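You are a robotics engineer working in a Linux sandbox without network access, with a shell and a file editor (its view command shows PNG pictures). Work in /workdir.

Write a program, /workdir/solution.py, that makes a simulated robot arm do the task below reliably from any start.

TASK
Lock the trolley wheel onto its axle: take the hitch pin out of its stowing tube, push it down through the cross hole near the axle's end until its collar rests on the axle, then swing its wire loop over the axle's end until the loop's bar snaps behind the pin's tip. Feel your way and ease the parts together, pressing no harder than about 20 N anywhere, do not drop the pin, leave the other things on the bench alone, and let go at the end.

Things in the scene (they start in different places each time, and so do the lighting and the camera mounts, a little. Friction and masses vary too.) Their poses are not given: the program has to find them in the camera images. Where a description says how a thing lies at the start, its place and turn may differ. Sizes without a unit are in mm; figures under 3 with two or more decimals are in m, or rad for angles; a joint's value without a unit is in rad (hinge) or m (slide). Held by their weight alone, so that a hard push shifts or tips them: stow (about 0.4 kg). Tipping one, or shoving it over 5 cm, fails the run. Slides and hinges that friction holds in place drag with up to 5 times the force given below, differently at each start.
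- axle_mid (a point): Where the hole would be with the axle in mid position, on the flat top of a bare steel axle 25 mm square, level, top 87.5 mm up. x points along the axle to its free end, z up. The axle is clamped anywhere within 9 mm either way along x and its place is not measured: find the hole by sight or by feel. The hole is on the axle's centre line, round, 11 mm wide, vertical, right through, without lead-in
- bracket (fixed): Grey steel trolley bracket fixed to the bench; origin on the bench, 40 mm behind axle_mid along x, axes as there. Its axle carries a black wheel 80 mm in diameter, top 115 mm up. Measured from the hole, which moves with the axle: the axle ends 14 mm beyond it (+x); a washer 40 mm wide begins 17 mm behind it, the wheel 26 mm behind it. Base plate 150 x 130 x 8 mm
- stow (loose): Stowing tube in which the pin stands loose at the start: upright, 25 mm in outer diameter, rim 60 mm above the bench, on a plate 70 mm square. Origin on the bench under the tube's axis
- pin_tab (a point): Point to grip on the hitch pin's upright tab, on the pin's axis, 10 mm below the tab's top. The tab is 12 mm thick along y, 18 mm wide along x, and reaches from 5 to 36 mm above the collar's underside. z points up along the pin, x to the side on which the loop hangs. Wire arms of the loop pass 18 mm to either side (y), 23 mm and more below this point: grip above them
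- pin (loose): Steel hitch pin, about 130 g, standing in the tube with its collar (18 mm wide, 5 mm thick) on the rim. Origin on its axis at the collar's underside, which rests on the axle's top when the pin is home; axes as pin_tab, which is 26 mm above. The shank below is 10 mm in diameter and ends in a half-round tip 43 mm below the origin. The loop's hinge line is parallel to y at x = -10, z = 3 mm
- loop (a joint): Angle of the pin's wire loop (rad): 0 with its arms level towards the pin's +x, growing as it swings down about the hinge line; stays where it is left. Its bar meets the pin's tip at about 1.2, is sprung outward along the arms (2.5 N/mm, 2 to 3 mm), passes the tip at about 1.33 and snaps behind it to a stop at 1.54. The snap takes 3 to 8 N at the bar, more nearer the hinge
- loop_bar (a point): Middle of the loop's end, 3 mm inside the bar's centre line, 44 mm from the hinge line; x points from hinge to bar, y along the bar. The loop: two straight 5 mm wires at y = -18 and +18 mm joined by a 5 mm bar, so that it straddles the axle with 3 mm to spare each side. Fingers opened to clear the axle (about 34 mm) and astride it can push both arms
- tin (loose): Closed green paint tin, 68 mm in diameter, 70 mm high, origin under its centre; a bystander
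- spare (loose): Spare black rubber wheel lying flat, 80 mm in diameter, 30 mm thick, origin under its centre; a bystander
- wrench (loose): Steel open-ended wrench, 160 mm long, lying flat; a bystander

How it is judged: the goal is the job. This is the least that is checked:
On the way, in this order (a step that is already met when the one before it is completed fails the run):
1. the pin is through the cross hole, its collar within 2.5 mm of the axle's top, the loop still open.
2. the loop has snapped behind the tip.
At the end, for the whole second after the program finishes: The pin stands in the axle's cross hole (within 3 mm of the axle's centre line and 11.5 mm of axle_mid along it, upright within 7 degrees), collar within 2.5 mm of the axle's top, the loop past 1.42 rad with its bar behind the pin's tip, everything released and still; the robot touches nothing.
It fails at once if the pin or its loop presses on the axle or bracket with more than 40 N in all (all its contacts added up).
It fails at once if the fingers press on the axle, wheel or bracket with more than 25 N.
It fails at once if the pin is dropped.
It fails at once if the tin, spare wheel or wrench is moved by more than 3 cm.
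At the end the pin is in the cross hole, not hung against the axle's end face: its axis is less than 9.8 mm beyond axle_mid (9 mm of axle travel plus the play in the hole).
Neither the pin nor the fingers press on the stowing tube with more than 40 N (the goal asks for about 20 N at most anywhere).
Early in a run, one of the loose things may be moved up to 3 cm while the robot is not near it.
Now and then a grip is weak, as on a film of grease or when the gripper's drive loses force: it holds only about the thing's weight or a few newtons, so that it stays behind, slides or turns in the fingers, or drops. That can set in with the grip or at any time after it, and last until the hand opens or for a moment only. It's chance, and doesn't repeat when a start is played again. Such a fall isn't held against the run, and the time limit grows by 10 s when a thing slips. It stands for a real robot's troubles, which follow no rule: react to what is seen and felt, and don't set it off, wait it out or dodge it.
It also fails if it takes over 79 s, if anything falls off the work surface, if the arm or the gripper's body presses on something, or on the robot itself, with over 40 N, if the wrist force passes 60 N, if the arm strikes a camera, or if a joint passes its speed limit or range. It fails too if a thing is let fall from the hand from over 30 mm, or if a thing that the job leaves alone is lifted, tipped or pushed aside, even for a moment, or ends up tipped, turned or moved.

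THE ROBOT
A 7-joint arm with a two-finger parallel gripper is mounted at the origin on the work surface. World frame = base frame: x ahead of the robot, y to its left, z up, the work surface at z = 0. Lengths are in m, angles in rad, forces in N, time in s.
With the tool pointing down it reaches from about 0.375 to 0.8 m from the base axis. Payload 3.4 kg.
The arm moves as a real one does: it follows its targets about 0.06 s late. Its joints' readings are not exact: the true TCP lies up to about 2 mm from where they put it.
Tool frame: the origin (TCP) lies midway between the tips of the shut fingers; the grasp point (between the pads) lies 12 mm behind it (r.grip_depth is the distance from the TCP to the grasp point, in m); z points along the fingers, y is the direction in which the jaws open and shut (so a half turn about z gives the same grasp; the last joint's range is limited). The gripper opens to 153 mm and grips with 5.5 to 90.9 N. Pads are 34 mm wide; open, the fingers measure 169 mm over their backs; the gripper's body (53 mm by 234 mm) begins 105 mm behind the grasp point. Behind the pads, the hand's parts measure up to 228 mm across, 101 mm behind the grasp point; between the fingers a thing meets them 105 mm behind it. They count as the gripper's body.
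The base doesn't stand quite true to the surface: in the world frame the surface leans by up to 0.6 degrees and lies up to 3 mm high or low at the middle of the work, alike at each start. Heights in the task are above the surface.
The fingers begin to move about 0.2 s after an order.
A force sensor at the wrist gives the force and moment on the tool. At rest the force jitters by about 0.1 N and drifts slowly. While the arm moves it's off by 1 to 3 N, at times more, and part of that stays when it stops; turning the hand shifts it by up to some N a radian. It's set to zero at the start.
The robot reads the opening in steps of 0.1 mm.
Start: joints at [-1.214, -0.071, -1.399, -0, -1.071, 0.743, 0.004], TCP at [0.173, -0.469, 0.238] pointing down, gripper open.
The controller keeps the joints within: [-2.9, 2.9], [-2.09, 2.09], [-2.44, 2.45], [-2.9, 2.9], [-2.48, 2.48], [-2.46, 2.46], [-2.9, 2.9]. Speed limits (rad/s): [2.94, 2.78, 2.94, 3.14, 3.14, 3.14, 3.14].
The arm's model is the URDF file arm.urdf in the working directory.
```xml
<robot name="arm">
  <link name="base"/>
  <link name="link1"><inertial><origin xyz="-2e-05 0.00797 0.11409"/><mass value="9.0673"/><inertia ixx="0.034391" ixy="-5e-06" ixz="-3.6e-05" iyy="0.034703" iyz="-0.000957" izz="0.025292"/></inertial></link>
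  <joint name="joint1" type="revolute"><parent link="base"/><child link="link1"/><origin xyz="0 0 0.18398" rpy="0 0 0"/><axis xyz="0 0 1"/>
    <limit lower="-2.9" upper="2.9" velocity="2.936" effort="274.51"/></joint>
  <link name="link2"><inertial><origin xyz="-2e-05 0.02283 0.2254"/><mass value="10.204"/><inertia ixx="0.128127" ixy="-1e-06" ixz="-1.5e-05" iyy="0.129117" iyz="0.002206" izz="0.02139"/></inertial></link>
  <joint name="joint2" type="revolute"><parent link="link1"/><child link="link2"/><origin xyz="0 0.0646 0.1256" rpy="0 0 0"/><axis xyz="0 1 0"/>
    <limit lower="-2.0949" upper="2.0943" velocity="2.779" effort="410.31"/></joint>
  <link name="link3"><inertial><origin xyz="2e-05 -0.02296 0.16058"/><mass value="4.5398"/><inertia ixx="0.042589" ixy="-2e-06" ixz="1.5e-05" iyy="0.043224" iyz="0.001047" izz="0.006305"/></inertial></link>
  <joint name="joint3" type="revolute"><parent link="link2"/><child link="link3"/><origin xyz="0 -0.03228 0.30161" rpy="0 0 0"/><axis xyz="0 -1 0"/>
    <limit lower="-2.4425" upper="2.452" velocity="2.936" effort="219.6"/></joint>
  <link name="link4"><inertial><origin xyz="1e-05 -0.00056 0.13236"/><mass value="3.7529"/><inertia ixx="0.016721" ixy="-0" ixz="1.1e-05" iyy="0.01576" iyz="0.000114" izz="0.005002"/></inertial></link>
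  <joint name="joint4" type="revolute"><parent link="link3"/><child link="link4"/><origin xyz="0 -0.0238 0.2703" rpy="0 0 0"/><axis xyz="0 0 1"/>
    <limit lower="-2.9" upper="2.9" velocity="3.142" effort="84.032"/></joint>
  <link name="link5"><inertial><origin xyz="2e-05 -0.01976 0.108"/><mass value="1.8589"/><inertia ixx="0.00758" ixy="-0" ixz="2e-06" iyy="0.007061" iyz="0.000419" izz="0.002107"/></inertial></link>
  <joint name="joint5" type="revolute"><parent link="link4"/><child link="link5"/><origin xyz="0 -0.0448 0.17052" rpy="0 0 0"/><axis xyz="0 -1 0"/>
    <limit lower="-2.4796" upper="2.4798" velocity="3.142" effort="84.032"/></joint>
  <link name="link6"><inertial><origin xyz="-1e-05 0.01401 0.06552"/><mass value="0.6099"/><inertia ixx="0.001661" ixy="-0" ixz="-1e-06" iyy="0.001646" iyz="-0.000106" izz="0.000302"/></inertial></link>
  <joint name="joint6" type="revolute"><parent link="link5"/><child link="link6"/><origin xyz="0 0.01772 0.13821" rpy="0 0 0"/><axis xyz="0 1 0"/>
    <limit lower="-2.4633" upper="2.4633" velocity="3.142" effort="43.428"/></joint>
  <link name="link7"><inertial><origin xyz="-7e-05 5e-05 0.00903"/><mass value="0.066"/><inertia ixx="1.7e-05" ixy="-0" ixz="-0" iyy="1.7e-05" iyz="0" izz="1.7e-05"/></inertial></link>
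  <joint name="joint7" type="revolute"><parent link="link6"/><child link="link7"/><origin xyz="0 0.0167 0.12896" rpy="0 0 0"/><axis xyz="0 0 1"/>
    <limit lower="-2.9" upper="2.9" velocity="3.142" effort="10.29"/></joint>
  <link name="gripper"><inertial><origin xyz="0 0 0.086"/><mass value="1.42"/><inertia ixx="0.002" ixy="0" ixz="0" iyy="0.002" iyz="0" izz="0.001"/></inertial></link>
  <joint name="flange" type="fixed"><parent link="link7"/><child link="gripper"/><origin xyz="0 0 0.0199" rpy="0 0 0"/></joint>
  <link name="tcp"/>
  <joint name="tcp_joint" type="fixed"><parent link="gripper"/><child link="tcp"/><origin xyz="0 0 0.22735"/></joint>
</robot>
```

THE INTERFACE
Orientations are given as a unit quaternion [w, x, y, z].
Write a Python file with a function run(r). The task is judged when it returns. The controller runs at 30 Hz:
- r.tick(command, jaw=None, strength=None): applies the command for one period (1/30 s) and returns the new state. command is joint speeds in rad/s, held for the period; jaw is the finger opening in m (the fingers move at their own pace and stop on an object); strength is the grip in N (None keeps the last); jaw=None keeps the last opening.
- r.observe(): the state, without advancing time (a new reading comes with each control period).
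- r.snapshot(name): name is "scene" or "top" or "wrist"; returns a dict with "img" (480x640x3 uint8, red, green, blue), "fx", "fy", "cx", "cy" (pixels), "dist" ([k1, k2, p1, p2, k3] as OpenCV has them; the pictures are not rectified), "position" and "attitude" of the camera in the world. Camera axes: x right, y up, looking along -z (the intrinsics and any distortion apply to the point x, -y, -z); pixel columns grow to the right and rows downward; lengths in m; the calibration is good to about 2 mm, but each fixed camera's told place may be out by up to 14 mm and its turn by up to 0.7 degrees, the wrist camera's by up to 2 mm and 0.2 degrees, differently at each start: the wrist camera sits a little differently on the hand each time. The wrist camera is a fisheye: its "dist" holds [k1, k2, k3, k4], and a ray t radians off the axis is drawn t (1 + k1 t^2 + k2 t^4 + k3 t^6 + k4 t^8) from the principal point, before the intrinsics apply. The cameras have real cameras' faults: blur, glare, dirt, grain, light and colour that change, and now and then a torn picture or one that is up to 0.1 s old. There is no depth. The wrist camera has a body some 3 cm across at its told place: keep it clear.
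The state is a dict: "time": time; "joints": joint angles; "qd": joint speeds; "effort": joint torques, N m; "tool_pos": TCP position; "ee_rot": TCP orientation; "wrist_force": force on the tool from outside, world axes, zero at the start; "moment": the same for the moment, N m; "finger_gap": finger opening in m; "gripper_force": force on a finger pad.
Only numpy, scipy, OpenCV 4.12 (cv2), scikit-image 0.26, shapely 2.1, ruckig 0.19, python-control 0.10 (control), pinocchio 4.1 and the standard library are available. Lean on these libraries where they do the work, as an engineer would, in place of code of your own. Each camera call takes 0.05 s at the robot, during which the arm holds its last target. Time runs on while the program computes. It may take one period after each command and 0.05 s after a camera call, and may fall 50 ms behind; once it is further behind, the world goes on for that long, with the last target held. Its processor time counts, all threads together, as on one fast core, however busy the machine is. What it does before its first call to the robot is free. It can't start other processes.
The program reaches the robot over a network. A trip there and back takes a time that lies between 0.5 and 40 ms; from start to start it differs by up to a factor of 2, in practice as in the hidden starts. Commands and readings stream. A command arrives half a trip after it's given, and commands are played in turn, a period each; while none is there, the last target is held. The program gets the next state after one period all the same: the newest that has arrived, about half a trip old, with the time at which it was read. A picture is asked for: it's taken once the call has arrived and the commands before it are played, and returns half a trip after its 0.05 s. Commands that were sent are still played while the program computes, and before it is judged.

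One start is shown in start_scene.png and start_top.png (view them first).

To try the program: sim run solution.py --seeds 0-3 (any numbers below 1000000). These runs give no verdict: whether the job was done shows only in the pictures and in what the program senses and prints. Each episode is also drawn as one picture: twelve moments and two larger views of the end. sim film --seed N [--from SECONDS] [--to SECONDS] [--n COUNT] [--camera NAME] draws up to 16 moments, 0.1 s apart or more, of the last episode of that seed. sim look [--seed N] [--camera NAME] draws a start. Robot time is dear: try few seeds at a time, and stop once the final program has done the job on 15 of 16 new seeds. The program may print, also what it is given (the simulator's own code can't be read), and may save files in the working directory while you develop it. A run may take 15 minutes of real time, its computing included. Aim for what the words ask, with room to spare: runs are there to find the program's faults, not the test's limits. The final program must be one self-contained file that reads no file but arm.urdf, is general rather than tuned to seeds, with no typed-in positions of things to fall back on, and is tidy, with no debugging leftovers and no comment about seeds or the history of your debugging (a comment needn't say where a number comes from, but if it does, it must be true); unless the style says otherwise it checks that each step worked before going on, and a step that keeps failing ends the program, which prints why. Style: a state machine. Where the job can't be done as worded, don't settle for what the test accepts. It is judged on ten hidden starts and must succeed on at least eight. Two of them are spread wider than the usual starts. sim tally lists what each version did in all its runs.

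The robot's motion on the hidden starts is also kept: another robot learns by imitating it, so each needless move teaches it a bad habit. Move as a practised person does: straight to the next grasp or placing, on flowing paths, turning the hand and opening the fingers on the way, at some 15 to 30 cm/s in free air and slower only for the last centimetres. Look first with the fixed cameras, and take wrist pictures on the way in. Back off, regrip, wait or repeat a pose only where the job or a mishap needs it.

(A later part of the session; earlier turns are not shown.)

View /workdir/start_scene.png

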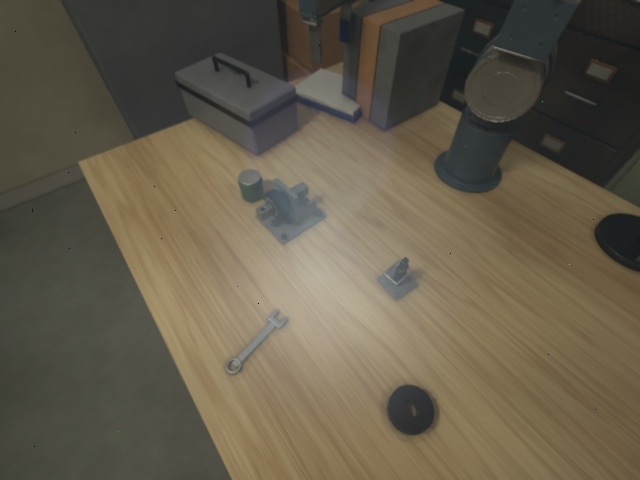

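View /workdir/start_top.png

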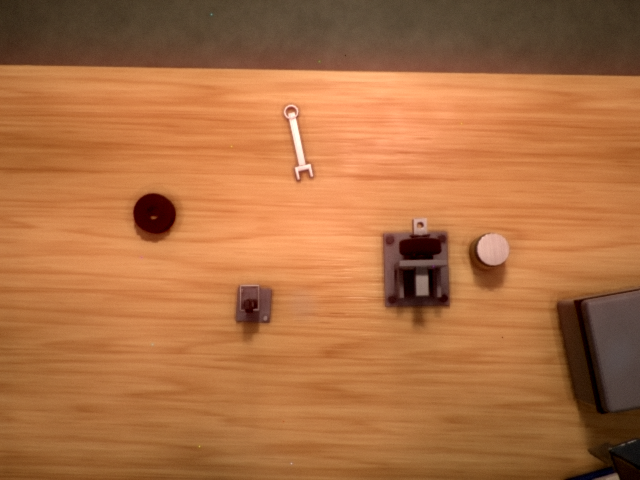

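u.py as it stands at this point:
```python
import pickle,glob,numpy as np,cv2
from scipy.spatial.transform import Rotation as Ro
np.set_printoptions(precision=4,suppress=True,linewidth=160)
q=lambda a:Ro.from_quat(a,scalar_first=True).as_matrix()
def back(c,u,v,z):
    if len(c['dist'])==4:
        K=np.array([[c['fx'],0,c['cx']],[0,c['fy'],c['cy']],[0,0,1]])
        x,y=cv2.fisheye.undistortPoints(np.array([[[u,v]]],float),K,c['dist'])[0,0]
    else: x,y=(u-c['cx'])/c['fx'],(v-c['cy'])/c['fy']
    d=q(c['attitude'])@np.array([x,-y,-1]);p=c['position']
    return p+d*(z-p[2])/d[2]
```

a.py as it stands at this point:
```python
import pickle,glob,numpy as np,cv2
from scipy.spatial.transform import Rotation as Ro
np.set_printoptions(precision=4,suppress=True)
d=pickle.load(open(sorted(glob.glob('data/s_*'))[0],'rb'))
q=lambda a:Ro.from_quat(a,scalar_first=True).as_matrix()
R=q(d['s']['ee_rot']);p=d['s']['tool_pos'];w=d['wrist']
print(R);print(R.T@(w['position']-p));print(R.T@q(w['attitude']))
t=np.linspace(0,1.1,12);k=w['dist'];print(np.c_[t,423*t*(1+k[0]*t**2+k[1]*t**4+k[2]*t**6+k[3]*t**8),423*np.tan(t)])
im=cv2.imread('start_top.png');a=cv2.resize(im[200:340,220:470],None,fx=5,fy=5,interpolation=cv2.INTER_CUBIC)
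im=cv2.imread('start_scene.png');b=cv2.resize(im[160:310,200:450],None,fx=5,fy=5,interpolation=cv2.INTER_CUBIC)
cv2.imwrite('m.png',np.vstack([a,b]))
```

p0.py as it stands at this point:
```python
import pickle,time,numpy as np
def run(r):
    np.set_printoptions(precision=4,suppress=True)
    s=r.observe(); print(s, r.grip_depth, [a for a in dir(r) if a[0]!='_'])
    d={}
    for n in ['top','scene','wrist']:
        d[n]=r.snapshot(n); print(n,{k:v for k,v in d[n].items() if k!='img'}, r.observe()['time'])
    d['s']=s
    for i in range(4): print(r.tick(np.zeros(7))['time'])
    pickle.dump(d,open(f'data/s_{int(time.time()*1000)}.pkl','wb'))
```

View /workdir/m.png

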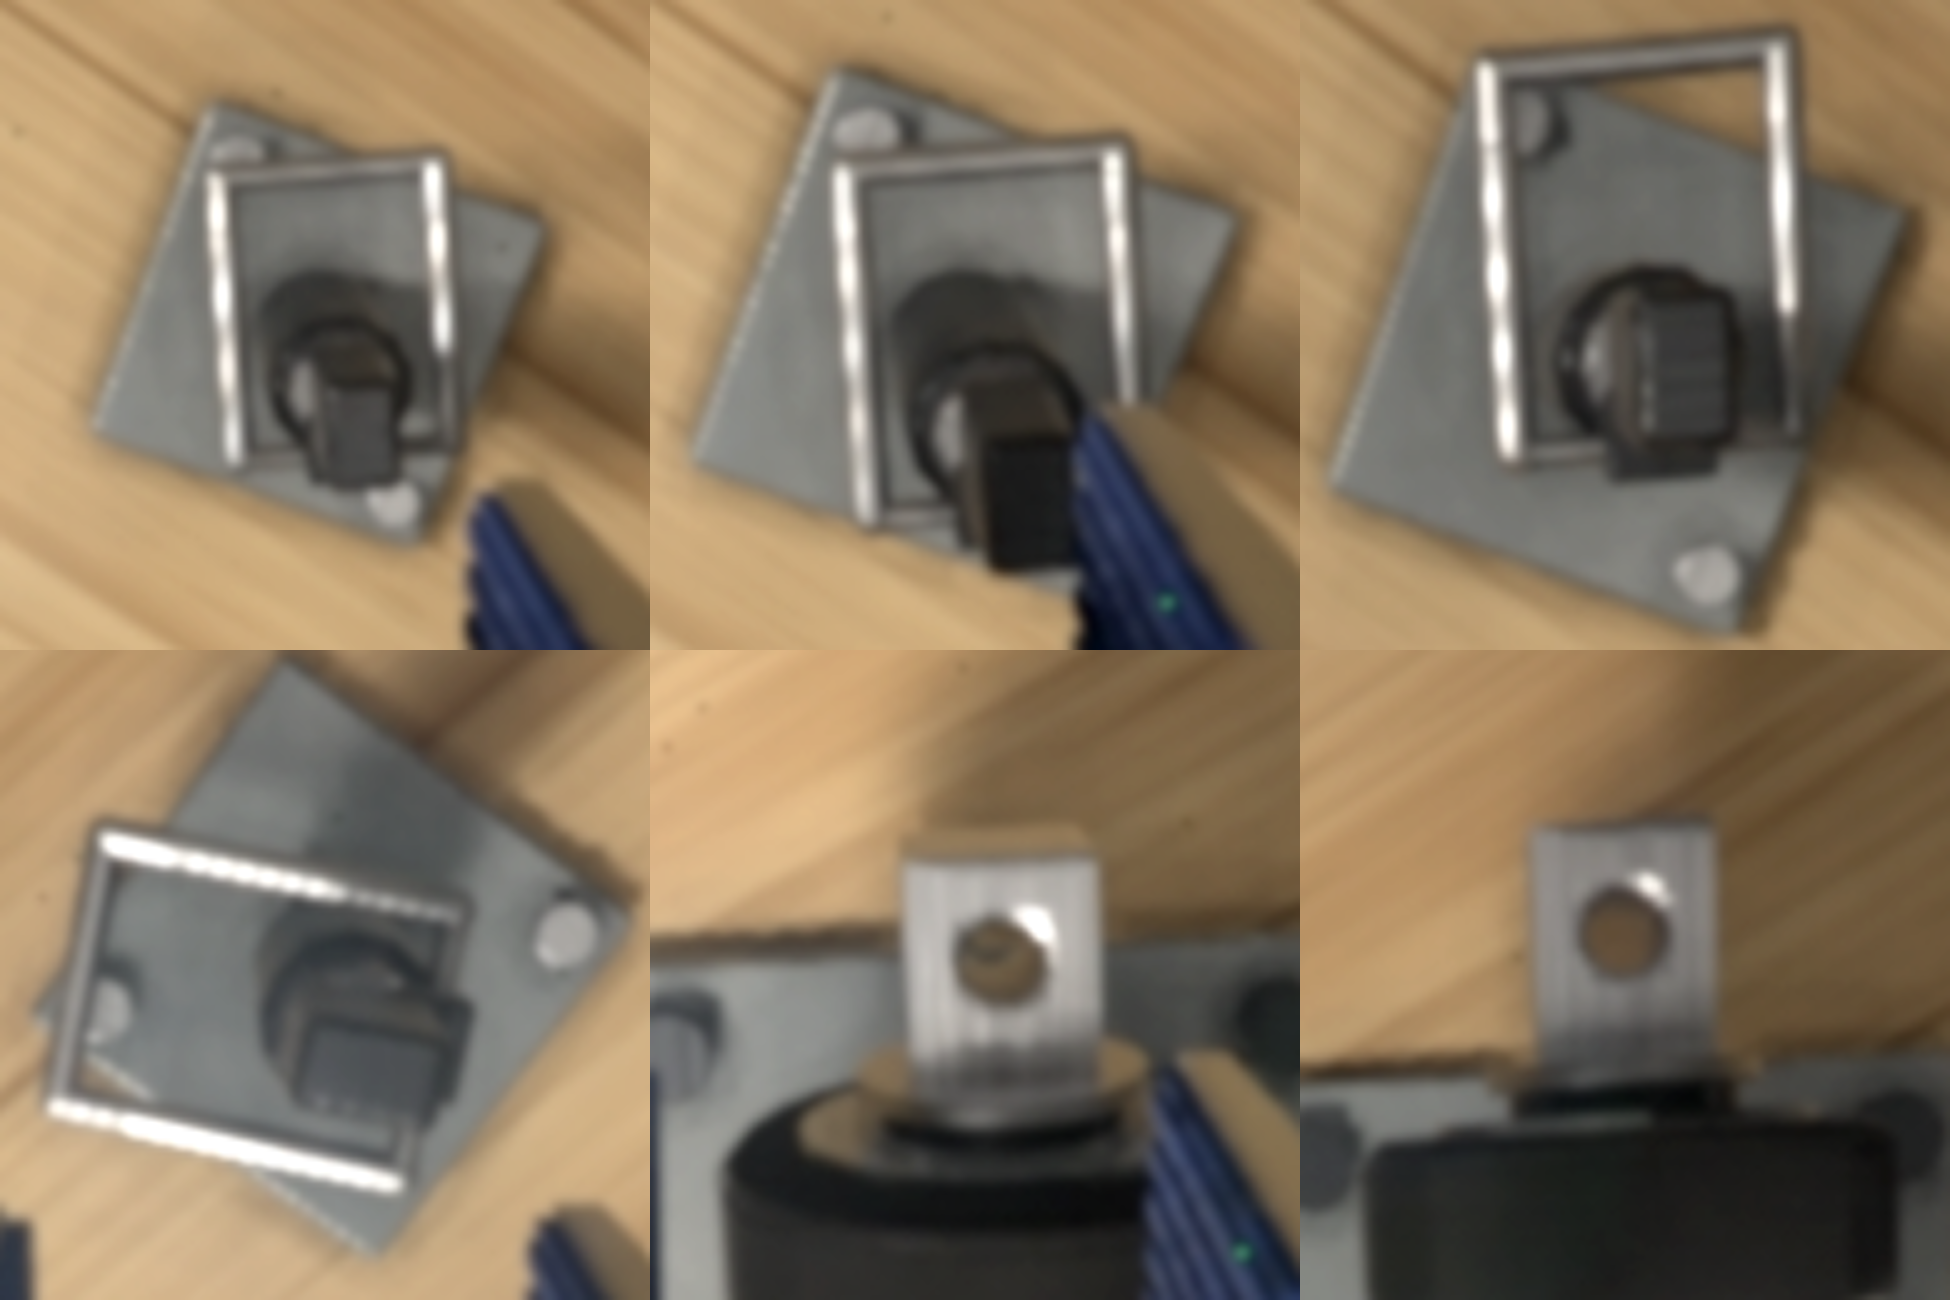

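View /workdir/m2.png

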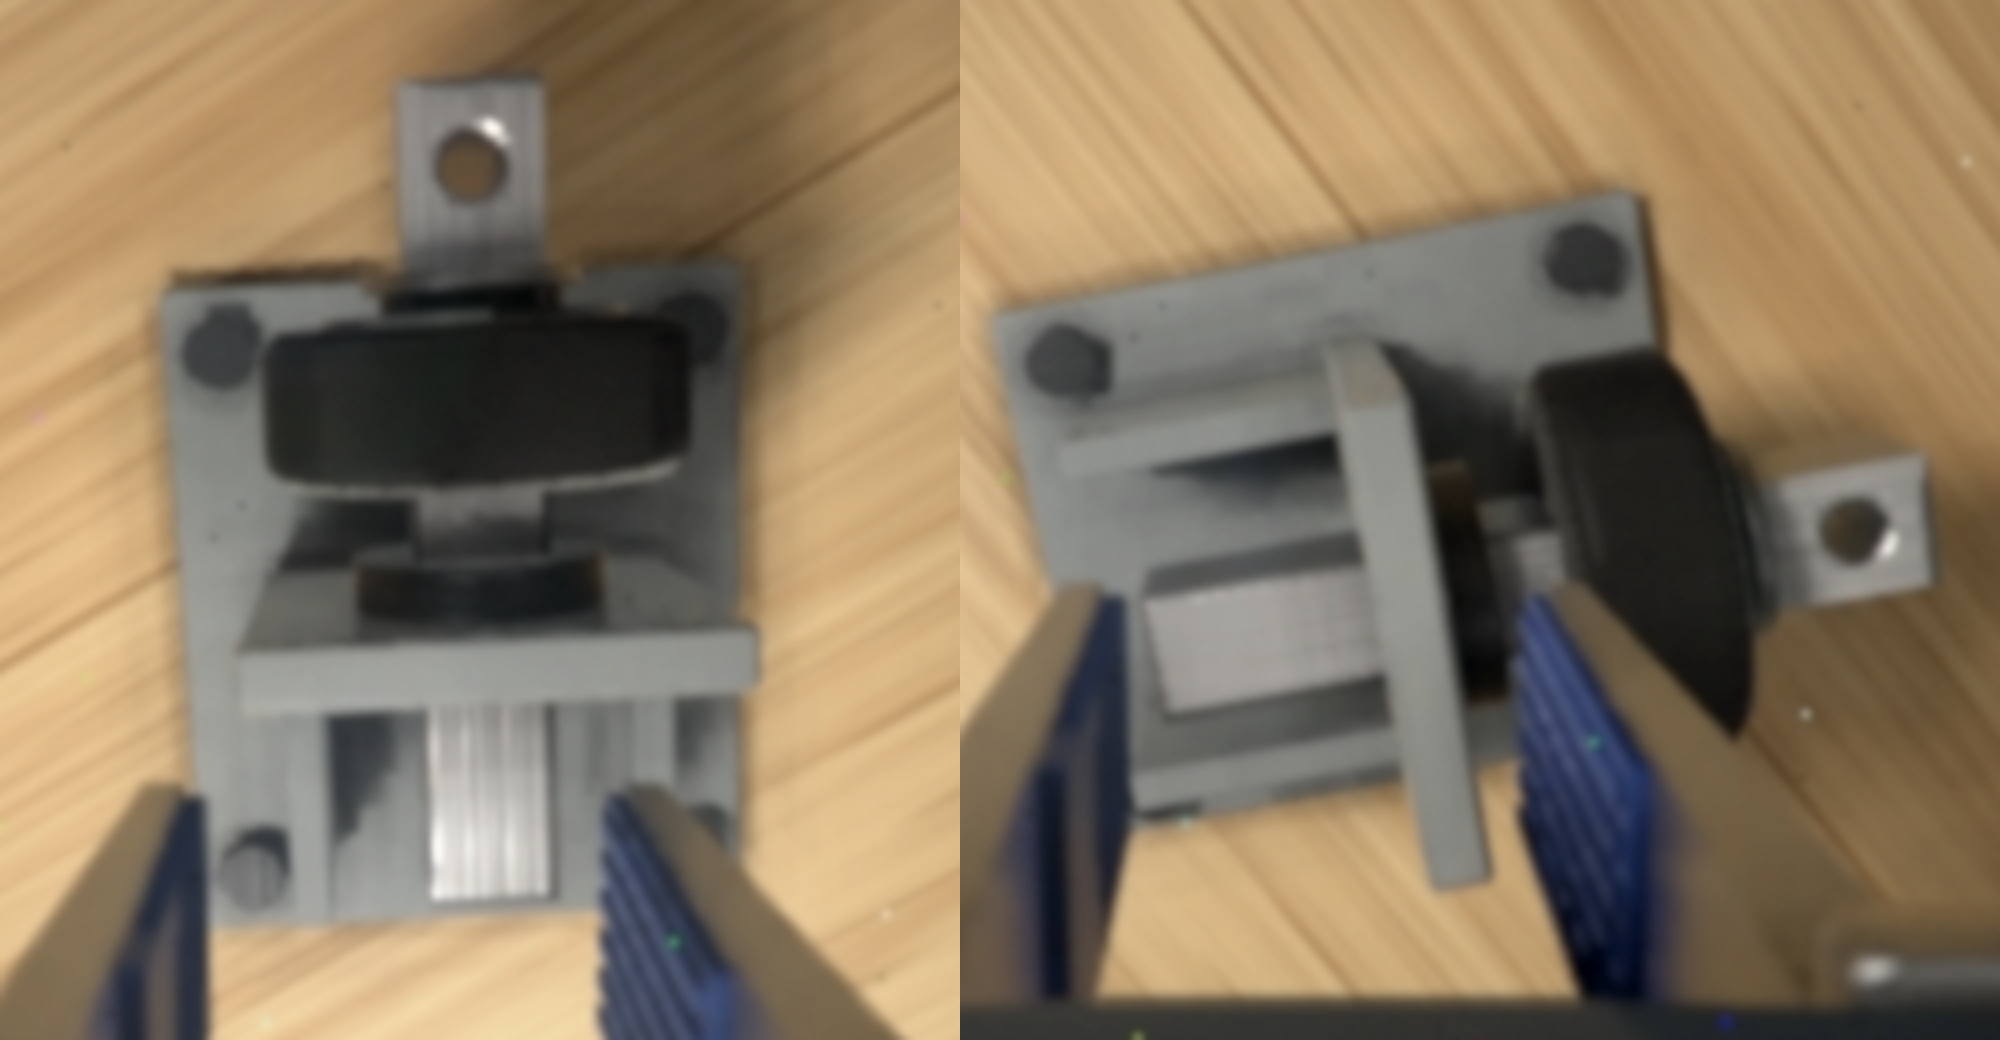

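```bash
cd /workdir; cat > a.py <<'E'
from u import *
S,L=pickle.load(open('data/w0.pkl','rb'));W=S[2:]
def tri(obs):
    A=np.zeros((3,3));b=np.zeros(3);Ls=[]
    for i,u,v in obs:
        c=W[i];d=back(c,u,v,0)-c['position'];d/=np.linalg.norm(d);P=np.eye(3)-np.outer(d,d);A+=P;b+=P@c['position'];Ls.append((P,c['position']))
    x=np.linalg.solve(A,b);return x,max(np.linalg.norm(P@(x-p)) for P,p in Ls)*1e3
a=lambda x,y:(7,230+x/4-.5,60+y/4-.5)
b=lambda x,y:(8,240+(x-960)/4-.5,110+y/4-.5)
C=[(352,225),(360,240),(360,150),(340,210),(345,240),(348,110)];I=[0,1,2,3,6,7]
def m(x,y):
    k=int(x//650+3*(y//650));return (I[k],C[k][0]-65+(x%650)/5-.5,C[k][1]-65+(y%650)/5-.5)
h,e=tri([a(471,166),b(1853,530),m(1000,961)]);print('hole',h,e)
p1=back(W[7],*a(163,292)[1:],.008);p2=back(W[7],*a(197,925)[1:],.008);yaw=np.arctan2(*(p1-p2)[1::-1]);print(yaw)
R=Ro.from_euler('z',yaw).as_matrix()
def pr(n,o):
    x,e=tri(o);print(n,(R.T@(x-[h[0],h[1],0])*1e3).round(1),round(e,2))
pr('plate FL',[a(163,292),b(1636,194)]);pr('plate BL',[a(197,925),b(994,316)])
pr('up FL',[a(238,655),b(1402,398)]);pr('up BL',[a(241,714),b(1340,408)]);pr('up FR',[a(755,629),b(1491,879)]);pr('up BR',[a(759,686),b(1434,890)])
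pr('ax BL',[a(432,900),b(1146,597)]);pr('ax BR',[a(551,896),b(1168,713)]);pr('ax FL',[a(398,82),b(1925,456)]);pr('ax FR',[a(543,77),b(1933,581)])
pr('bolt',[a(219,352),b(1585,258)]);pr('bolt',[a(254,870),b(1066,361)])
for n,p,z in [('plFR',(740,264),.008),('wheelL',(264,400),.075),('wheelR',(690,400),.075),('wheelF',(480,318),.113),('wheelB',(480,488),.113)]:print(n,(R.T@(back(W[7],*a(*p)[1:],z)-[h[0],h[1],0])*1e3).round(1))
h,e=tri([m(358,435),m(1025,503),m(1688,367),m(372,1070)]);print('tabtop',h,e)
l1,_=tri([m(215,178),m(843,172),m(1487,68),m(58,1104)]);l2,_=tri([m(433,160),m(1115,150),m(1780,45),m(104,840)])
yaw=np.arctan2(*(l1-l2)[1::-1])-np.pi/2;R=Ro.from_euler('z',yaw).as_matrix();print(yaw)
pr('barL',[m(215,178),m(843,172),m(1487,68),m(58,1104)]);pr('barR',[m(433,160),m(1115,150),m(1780,45),m(104,840)])
pr('hL',[m(235,462),m(867,520),m(1510,455),m(398,1186)])
pr('pl',[m(210,100),m(838,66),m(285,655)][:2]);pr('pl',[m(545,220),m(1243,212),m(1912,210),m(285,652)]);pr('pl',[m(92,430),m(692,460),m(1332,485),m(378,1258)])
c=W[0];s=c['s'];Rt=q(s['ee_rot'])
for u,v in [(280,259),(272,257),(381,260),(392,257),(211,338),(465,338)]:
    print(u,v,(Rt.T@(back(c,u,v,s['tool_pos'][2])-s['tool_pos'])*1e3).round(1))
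E
python a.py; sim film --seed 0 --from 11 --to 13 --n 2 --camera scene
```

```text
hole [0.5786 0.0568 0.0897] 1.0709750457881329
-0.5004836371396092
plate FL [-17.2  62.3  18.8] 0.84
plate BL [-159.1   61.2   24.3] 0.08
up FL [-78.9  42.3 117.8] 0.99
up BL [-89.3  42.3 116.7] 0.92
up FR [-76.7 -43.2 120.7] 0.85
up BR [-86.8 -44.6 118.4] 0.82
ax BL [-130.2   10.1   94.8] 1.22
ax BR [-130.   -12.2   95.5] 0.96
ax FL [12.3 12.7 95. ] 0.68
ax FR [ 12.7 -11.7  91.5] 0.78
bolt [-30.   50.8  20.2] 0.81
bolt [-146.5   48.2   21.9] 0.83
plFR [-15.8 -64.2   8. ]
wheelL [-39.3  37.9  75. ]
wheelR [-41.9 -41.3  75. ]
wheelF [-26.3   0.1 113. ]
wheelB [-53.6   0.5 113. ]
tabtop [ 0.5259 -0.1947  0.097 ] 0.9628794486533836
0.6776835165761286
barL [36.1 18.3 63. ] 0.99
barR [ 36.1 -17.1  63.1] 1.11
hL [-9.5 18.7 70.1] 1.08
pl [46.2 17.  22.3] 0.37
pl [ 16.8 -44.7   8.4] 1.08
pl [-16.3  44.5  10.8] 1.25
280 259 [-13.5  23.8  -0. ]
272 257 [-14.5  27.8  -0. ]
381 260 [-13.  -27.2   0. ]
392 257 [-14.5 -32.7   0. ]
211 338 [28.8 60.3 -0.1]
465 338 [ 28.5 -71.4   0.1]
picture: /workdir/pics/part_0_0.png
```

```bash
cd /workdir; cat > a.py <<'E'
from u import *
d=pickle.load(open(sorted(glob.glob('data/s_*'))[0],'rb'));c=d['wrist'];s=d['s']
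R=q(s['ee_rot']);K=np.array([[c['fx'],0,c['cx']],[0,c['fy'],c['cy']],[0,0,1]])
out=[]
for sg in (-1,1):
    X,Z=np.meshgrid(np.arange(-40,40,.125),np.arange(-100,20,.125))
    P=np.stack([X,np.full_like(X,sg*76.4),Z],-1).reshape(-1,3)*1e-3@R.T+s['tool_pos']
    Pc=(P-c['position'])@q(c['attitude'])*[1,-1,-1]
    uv=cv2.fisheye.distortPoints((Pc[:,:2]/Pc[:,2:])[None],K,c['dist'])[0].reshape(*X.shape,2).astype('f4')
    o=cv2.remap(c['img'][:,:,::-1].copy(),uv,None,cv2.INTER_CUBIC)
    for x in (-17,0,17): cv2.line(o,((x+40)*8,0),((x+40)*8,960),(0,0,255))
    for z in range(-90,20,10): cv2.line(o,(0,(z+100)*8),(640,(z+100)*8),(0,255*(z!=0),255))
    out.append(o)
cv2.imwrite('m.png',np.hstack(out))
E
python a.py
```

View /workdir/m.png

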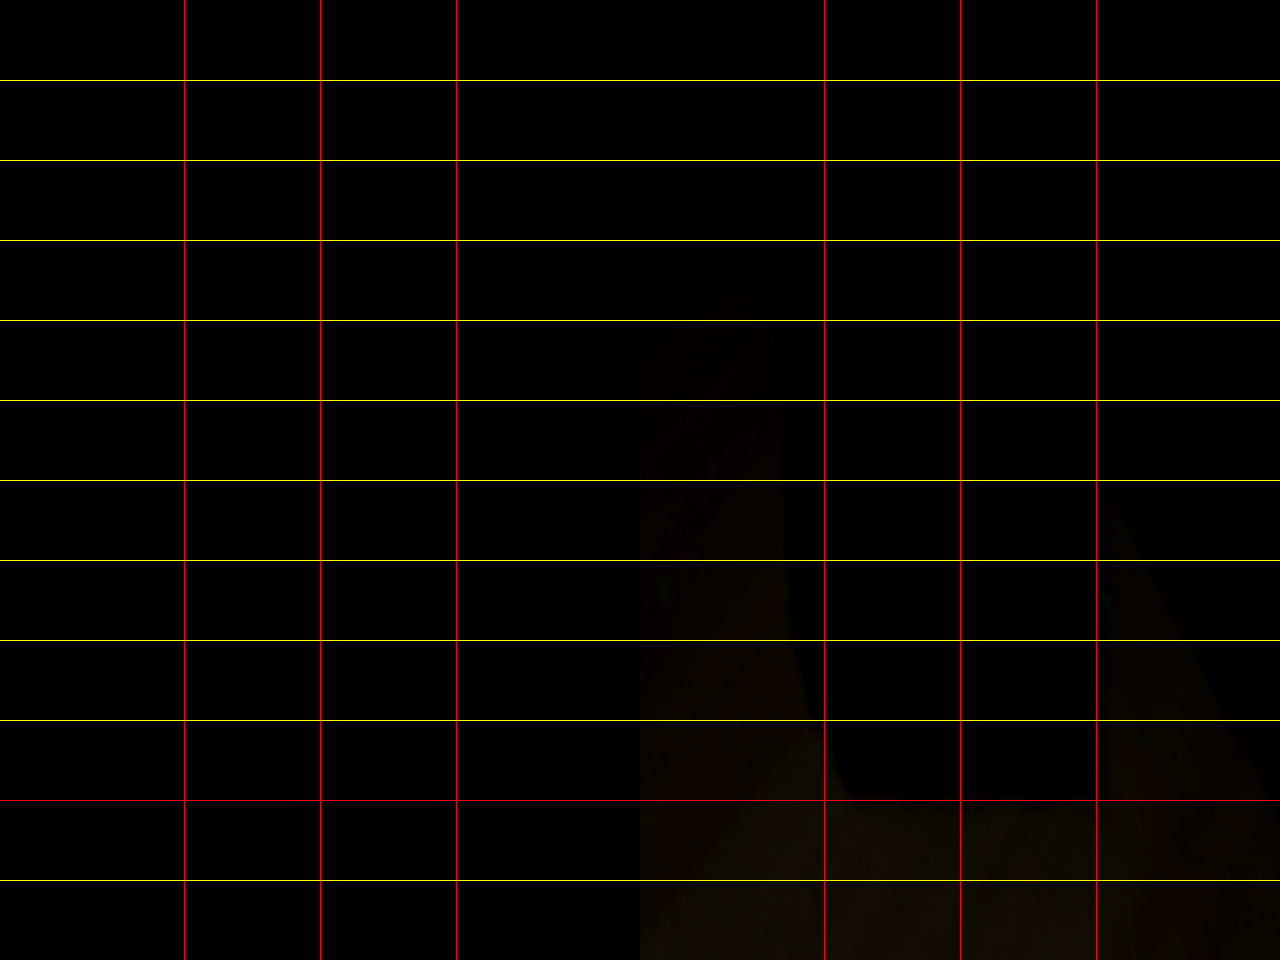

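```bash
cd /workdir; python -c "
from u import *
r=[]
for f in sorted(glob.glob('data/s_*')):
    d=pickle.load(open(f,'rb'));r.append(np.hstack([d[n]['img'][:,:,::-1] for n in ('top','scene','wrist')]))
cv2.imwrite('m.png',np.vstack(r))"
```

View /workdir/m.png

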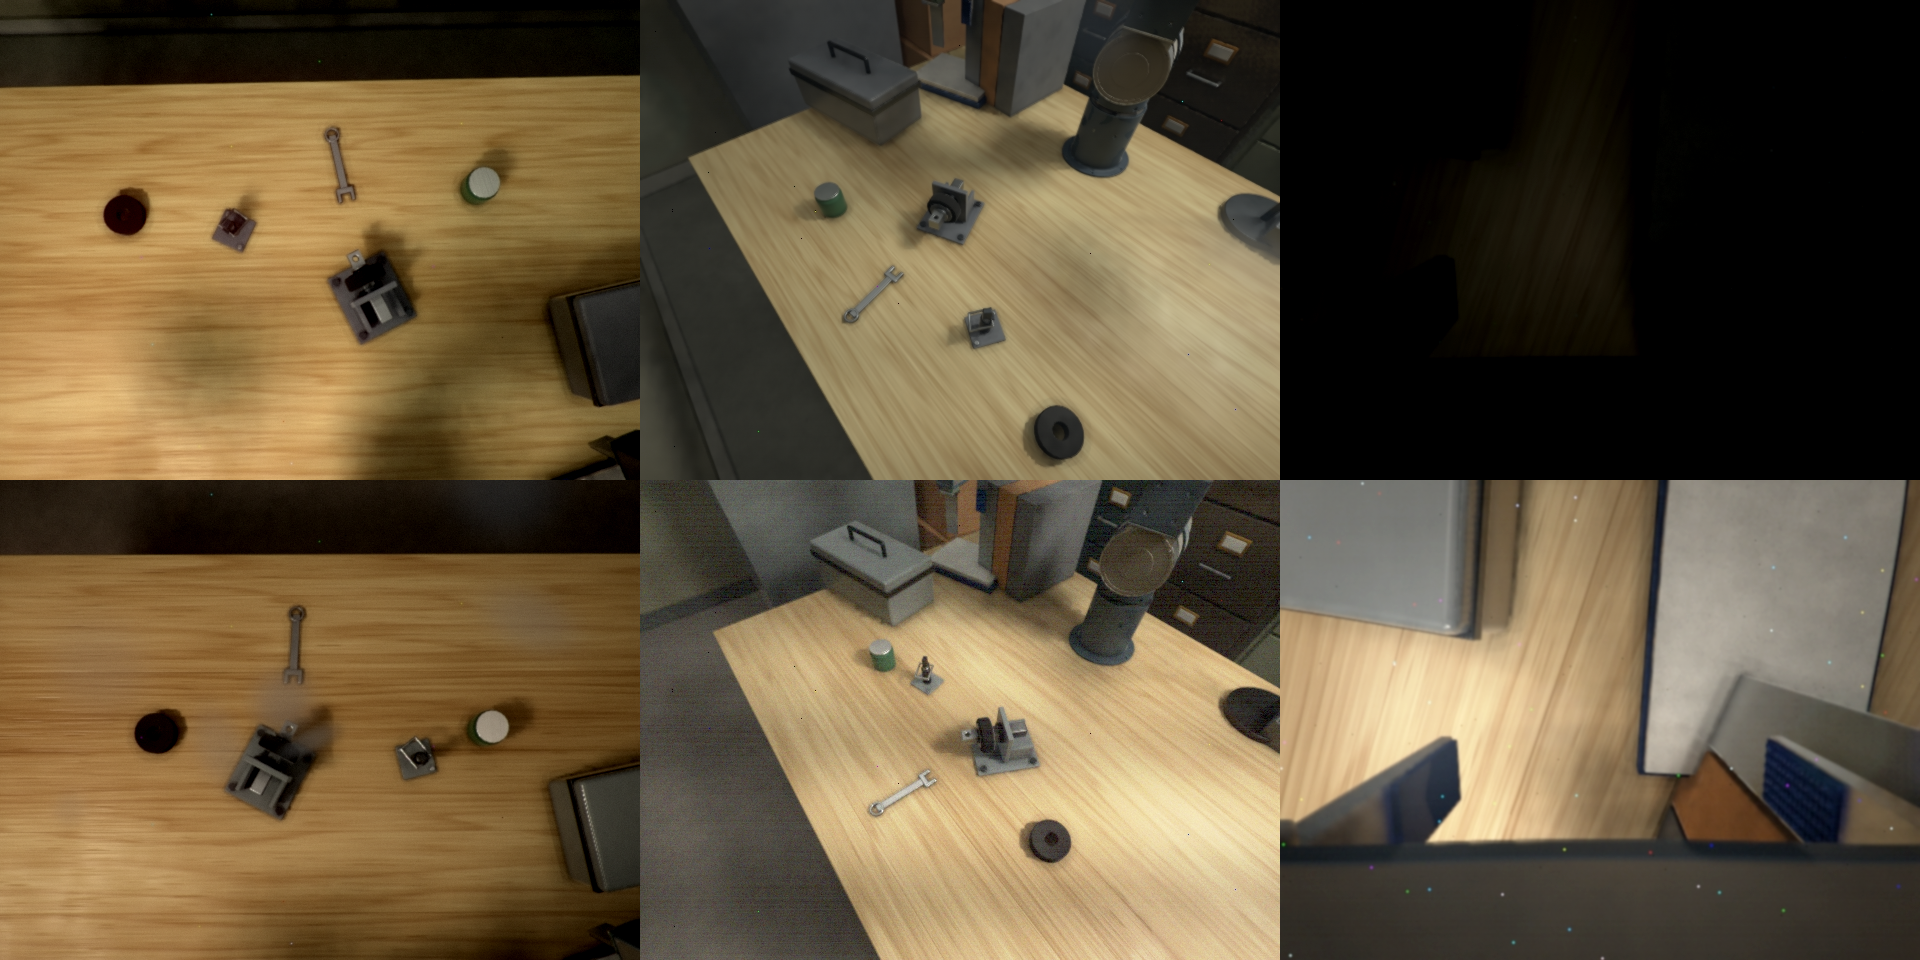

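```bash
cd /workdir; rm data/s_*; cat > p0.py <<'E'
import pickle,numpy as np
def run(r):
    d={'s':r.observe()}
    for n in ['top','scene','wrist']: d[n]=r.snapshot(n)
    d['w2']=[r.snapshot('wrist') for i in range(3)]
    k='%d'%abs(d['top']['position'][0]*1e6)
    print(k,[round(float(c['img'].mean())) for c in [d['top'],d['scene'],d['wrist']]+d['w2']])
    pickle.dump(d,open(f'data/s_{k}.pkl','wb'))
E
sim run p0.py --seeds 0-23 | grep -v -e peaks -e printed -e drawn | paste - -; sed -i "s/sorted(glob.glob('data\/s_\*'))\[0\]/glob.glob('data\/s_4908*')[0] if glob.glob('data\/s_4908*') else glob.glob('data\/s_4907*')[0]/" a.py; python a.py; python -c "
from u import *
im=[pickle.load(open(f,'rb'))['top']['img'][90:410,80:560,::-1] for f in sorted(glob.glob('data/s_*'))]
cv2.imwrite('m2.png',np.vstack([np.hstack(im[i:i+4]) for i in range(0,24,4)]))"
```

View /workdir/m.png

View /workdir/m2.png

```text
seed 0: ran (1.6 s)	    490779 [79, 119, 108, 108, 108, 108]
seed 1: ran (1.61 s)	    463473 [92, 91, 2, 2, 2, 2]
seed 2: ran (1.61 s)	    482006 [61, 104, 86, 86, 86, 86]
seed 3: ran (1.6 s)	    494100 [79, 109, 29, 29, 29, 29]
seed 4: ran (1.6 s)	    466169 [61, 83, 127, 127, 127, 127]
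seed 5: ran (1.6 s)	    477516 [102, 96, 2, 2, 2, 2]
seed 6: ran (1.6 s)	    501196 [67, 114, 123, 124, 123, 124]
seed 7: ran (1.6 s)	    458169 [73, 72, 38, 39, 38, 39]
seed 8: ran (1.6 s)	    499419 [53, 105, 82, 82, 82, 82]
seed 9: ran (1.61 s)	    483112 [140, 114, 91, 91, 91, 91]
seed 10: ran (1.61 s)	    505115 [85, 99, 127, 127, 127, 127]
seed 11: ran (1.61 s)	    470314 [160, 63, 113, 112, 113, 113]
seed 12: ran (1.6 s)	    482960 [94, 113, 3, 3, 3, 3]
seed 13: ran (1.6 s)	    501881 [61, 116, 96, 96, 96, 96]
seed 14: ran (1.6 s)	    497617 [80, 106, 70, 71, 70, 71]
seed 15: ran (1.61 s)	    479508 [75, 79, 139, 139, 139, 139]
seed 16: ran (1.6 s)	    472711 [82, 85, 105, 106, 103, 106]
seed 17: ran (1.6 s)	    500985 [83, 124, 14, 14, 14, 14]
seed 18: ran (1.6 s)	    490490 [136, 101, 7, 7, 7, 7]
seed 19: ran (1.61 s)	    505173 [59, 106, 6, 6, 6, 6]
seed 20: ran (1.6 s)	    500304 [72, 57, 4, 4, 4, 4]
seed 21: ran (1.61 s)	    499219 [66, 49, 2, 2, 2, 2]
seed 22: ran (1.6 s)	    466664 [65, 108, 1, 1, 1, 1]
seed 23: ran (1.6 s)	    489313 [61, 56, 175, 175, 175, 175]
24 run
```

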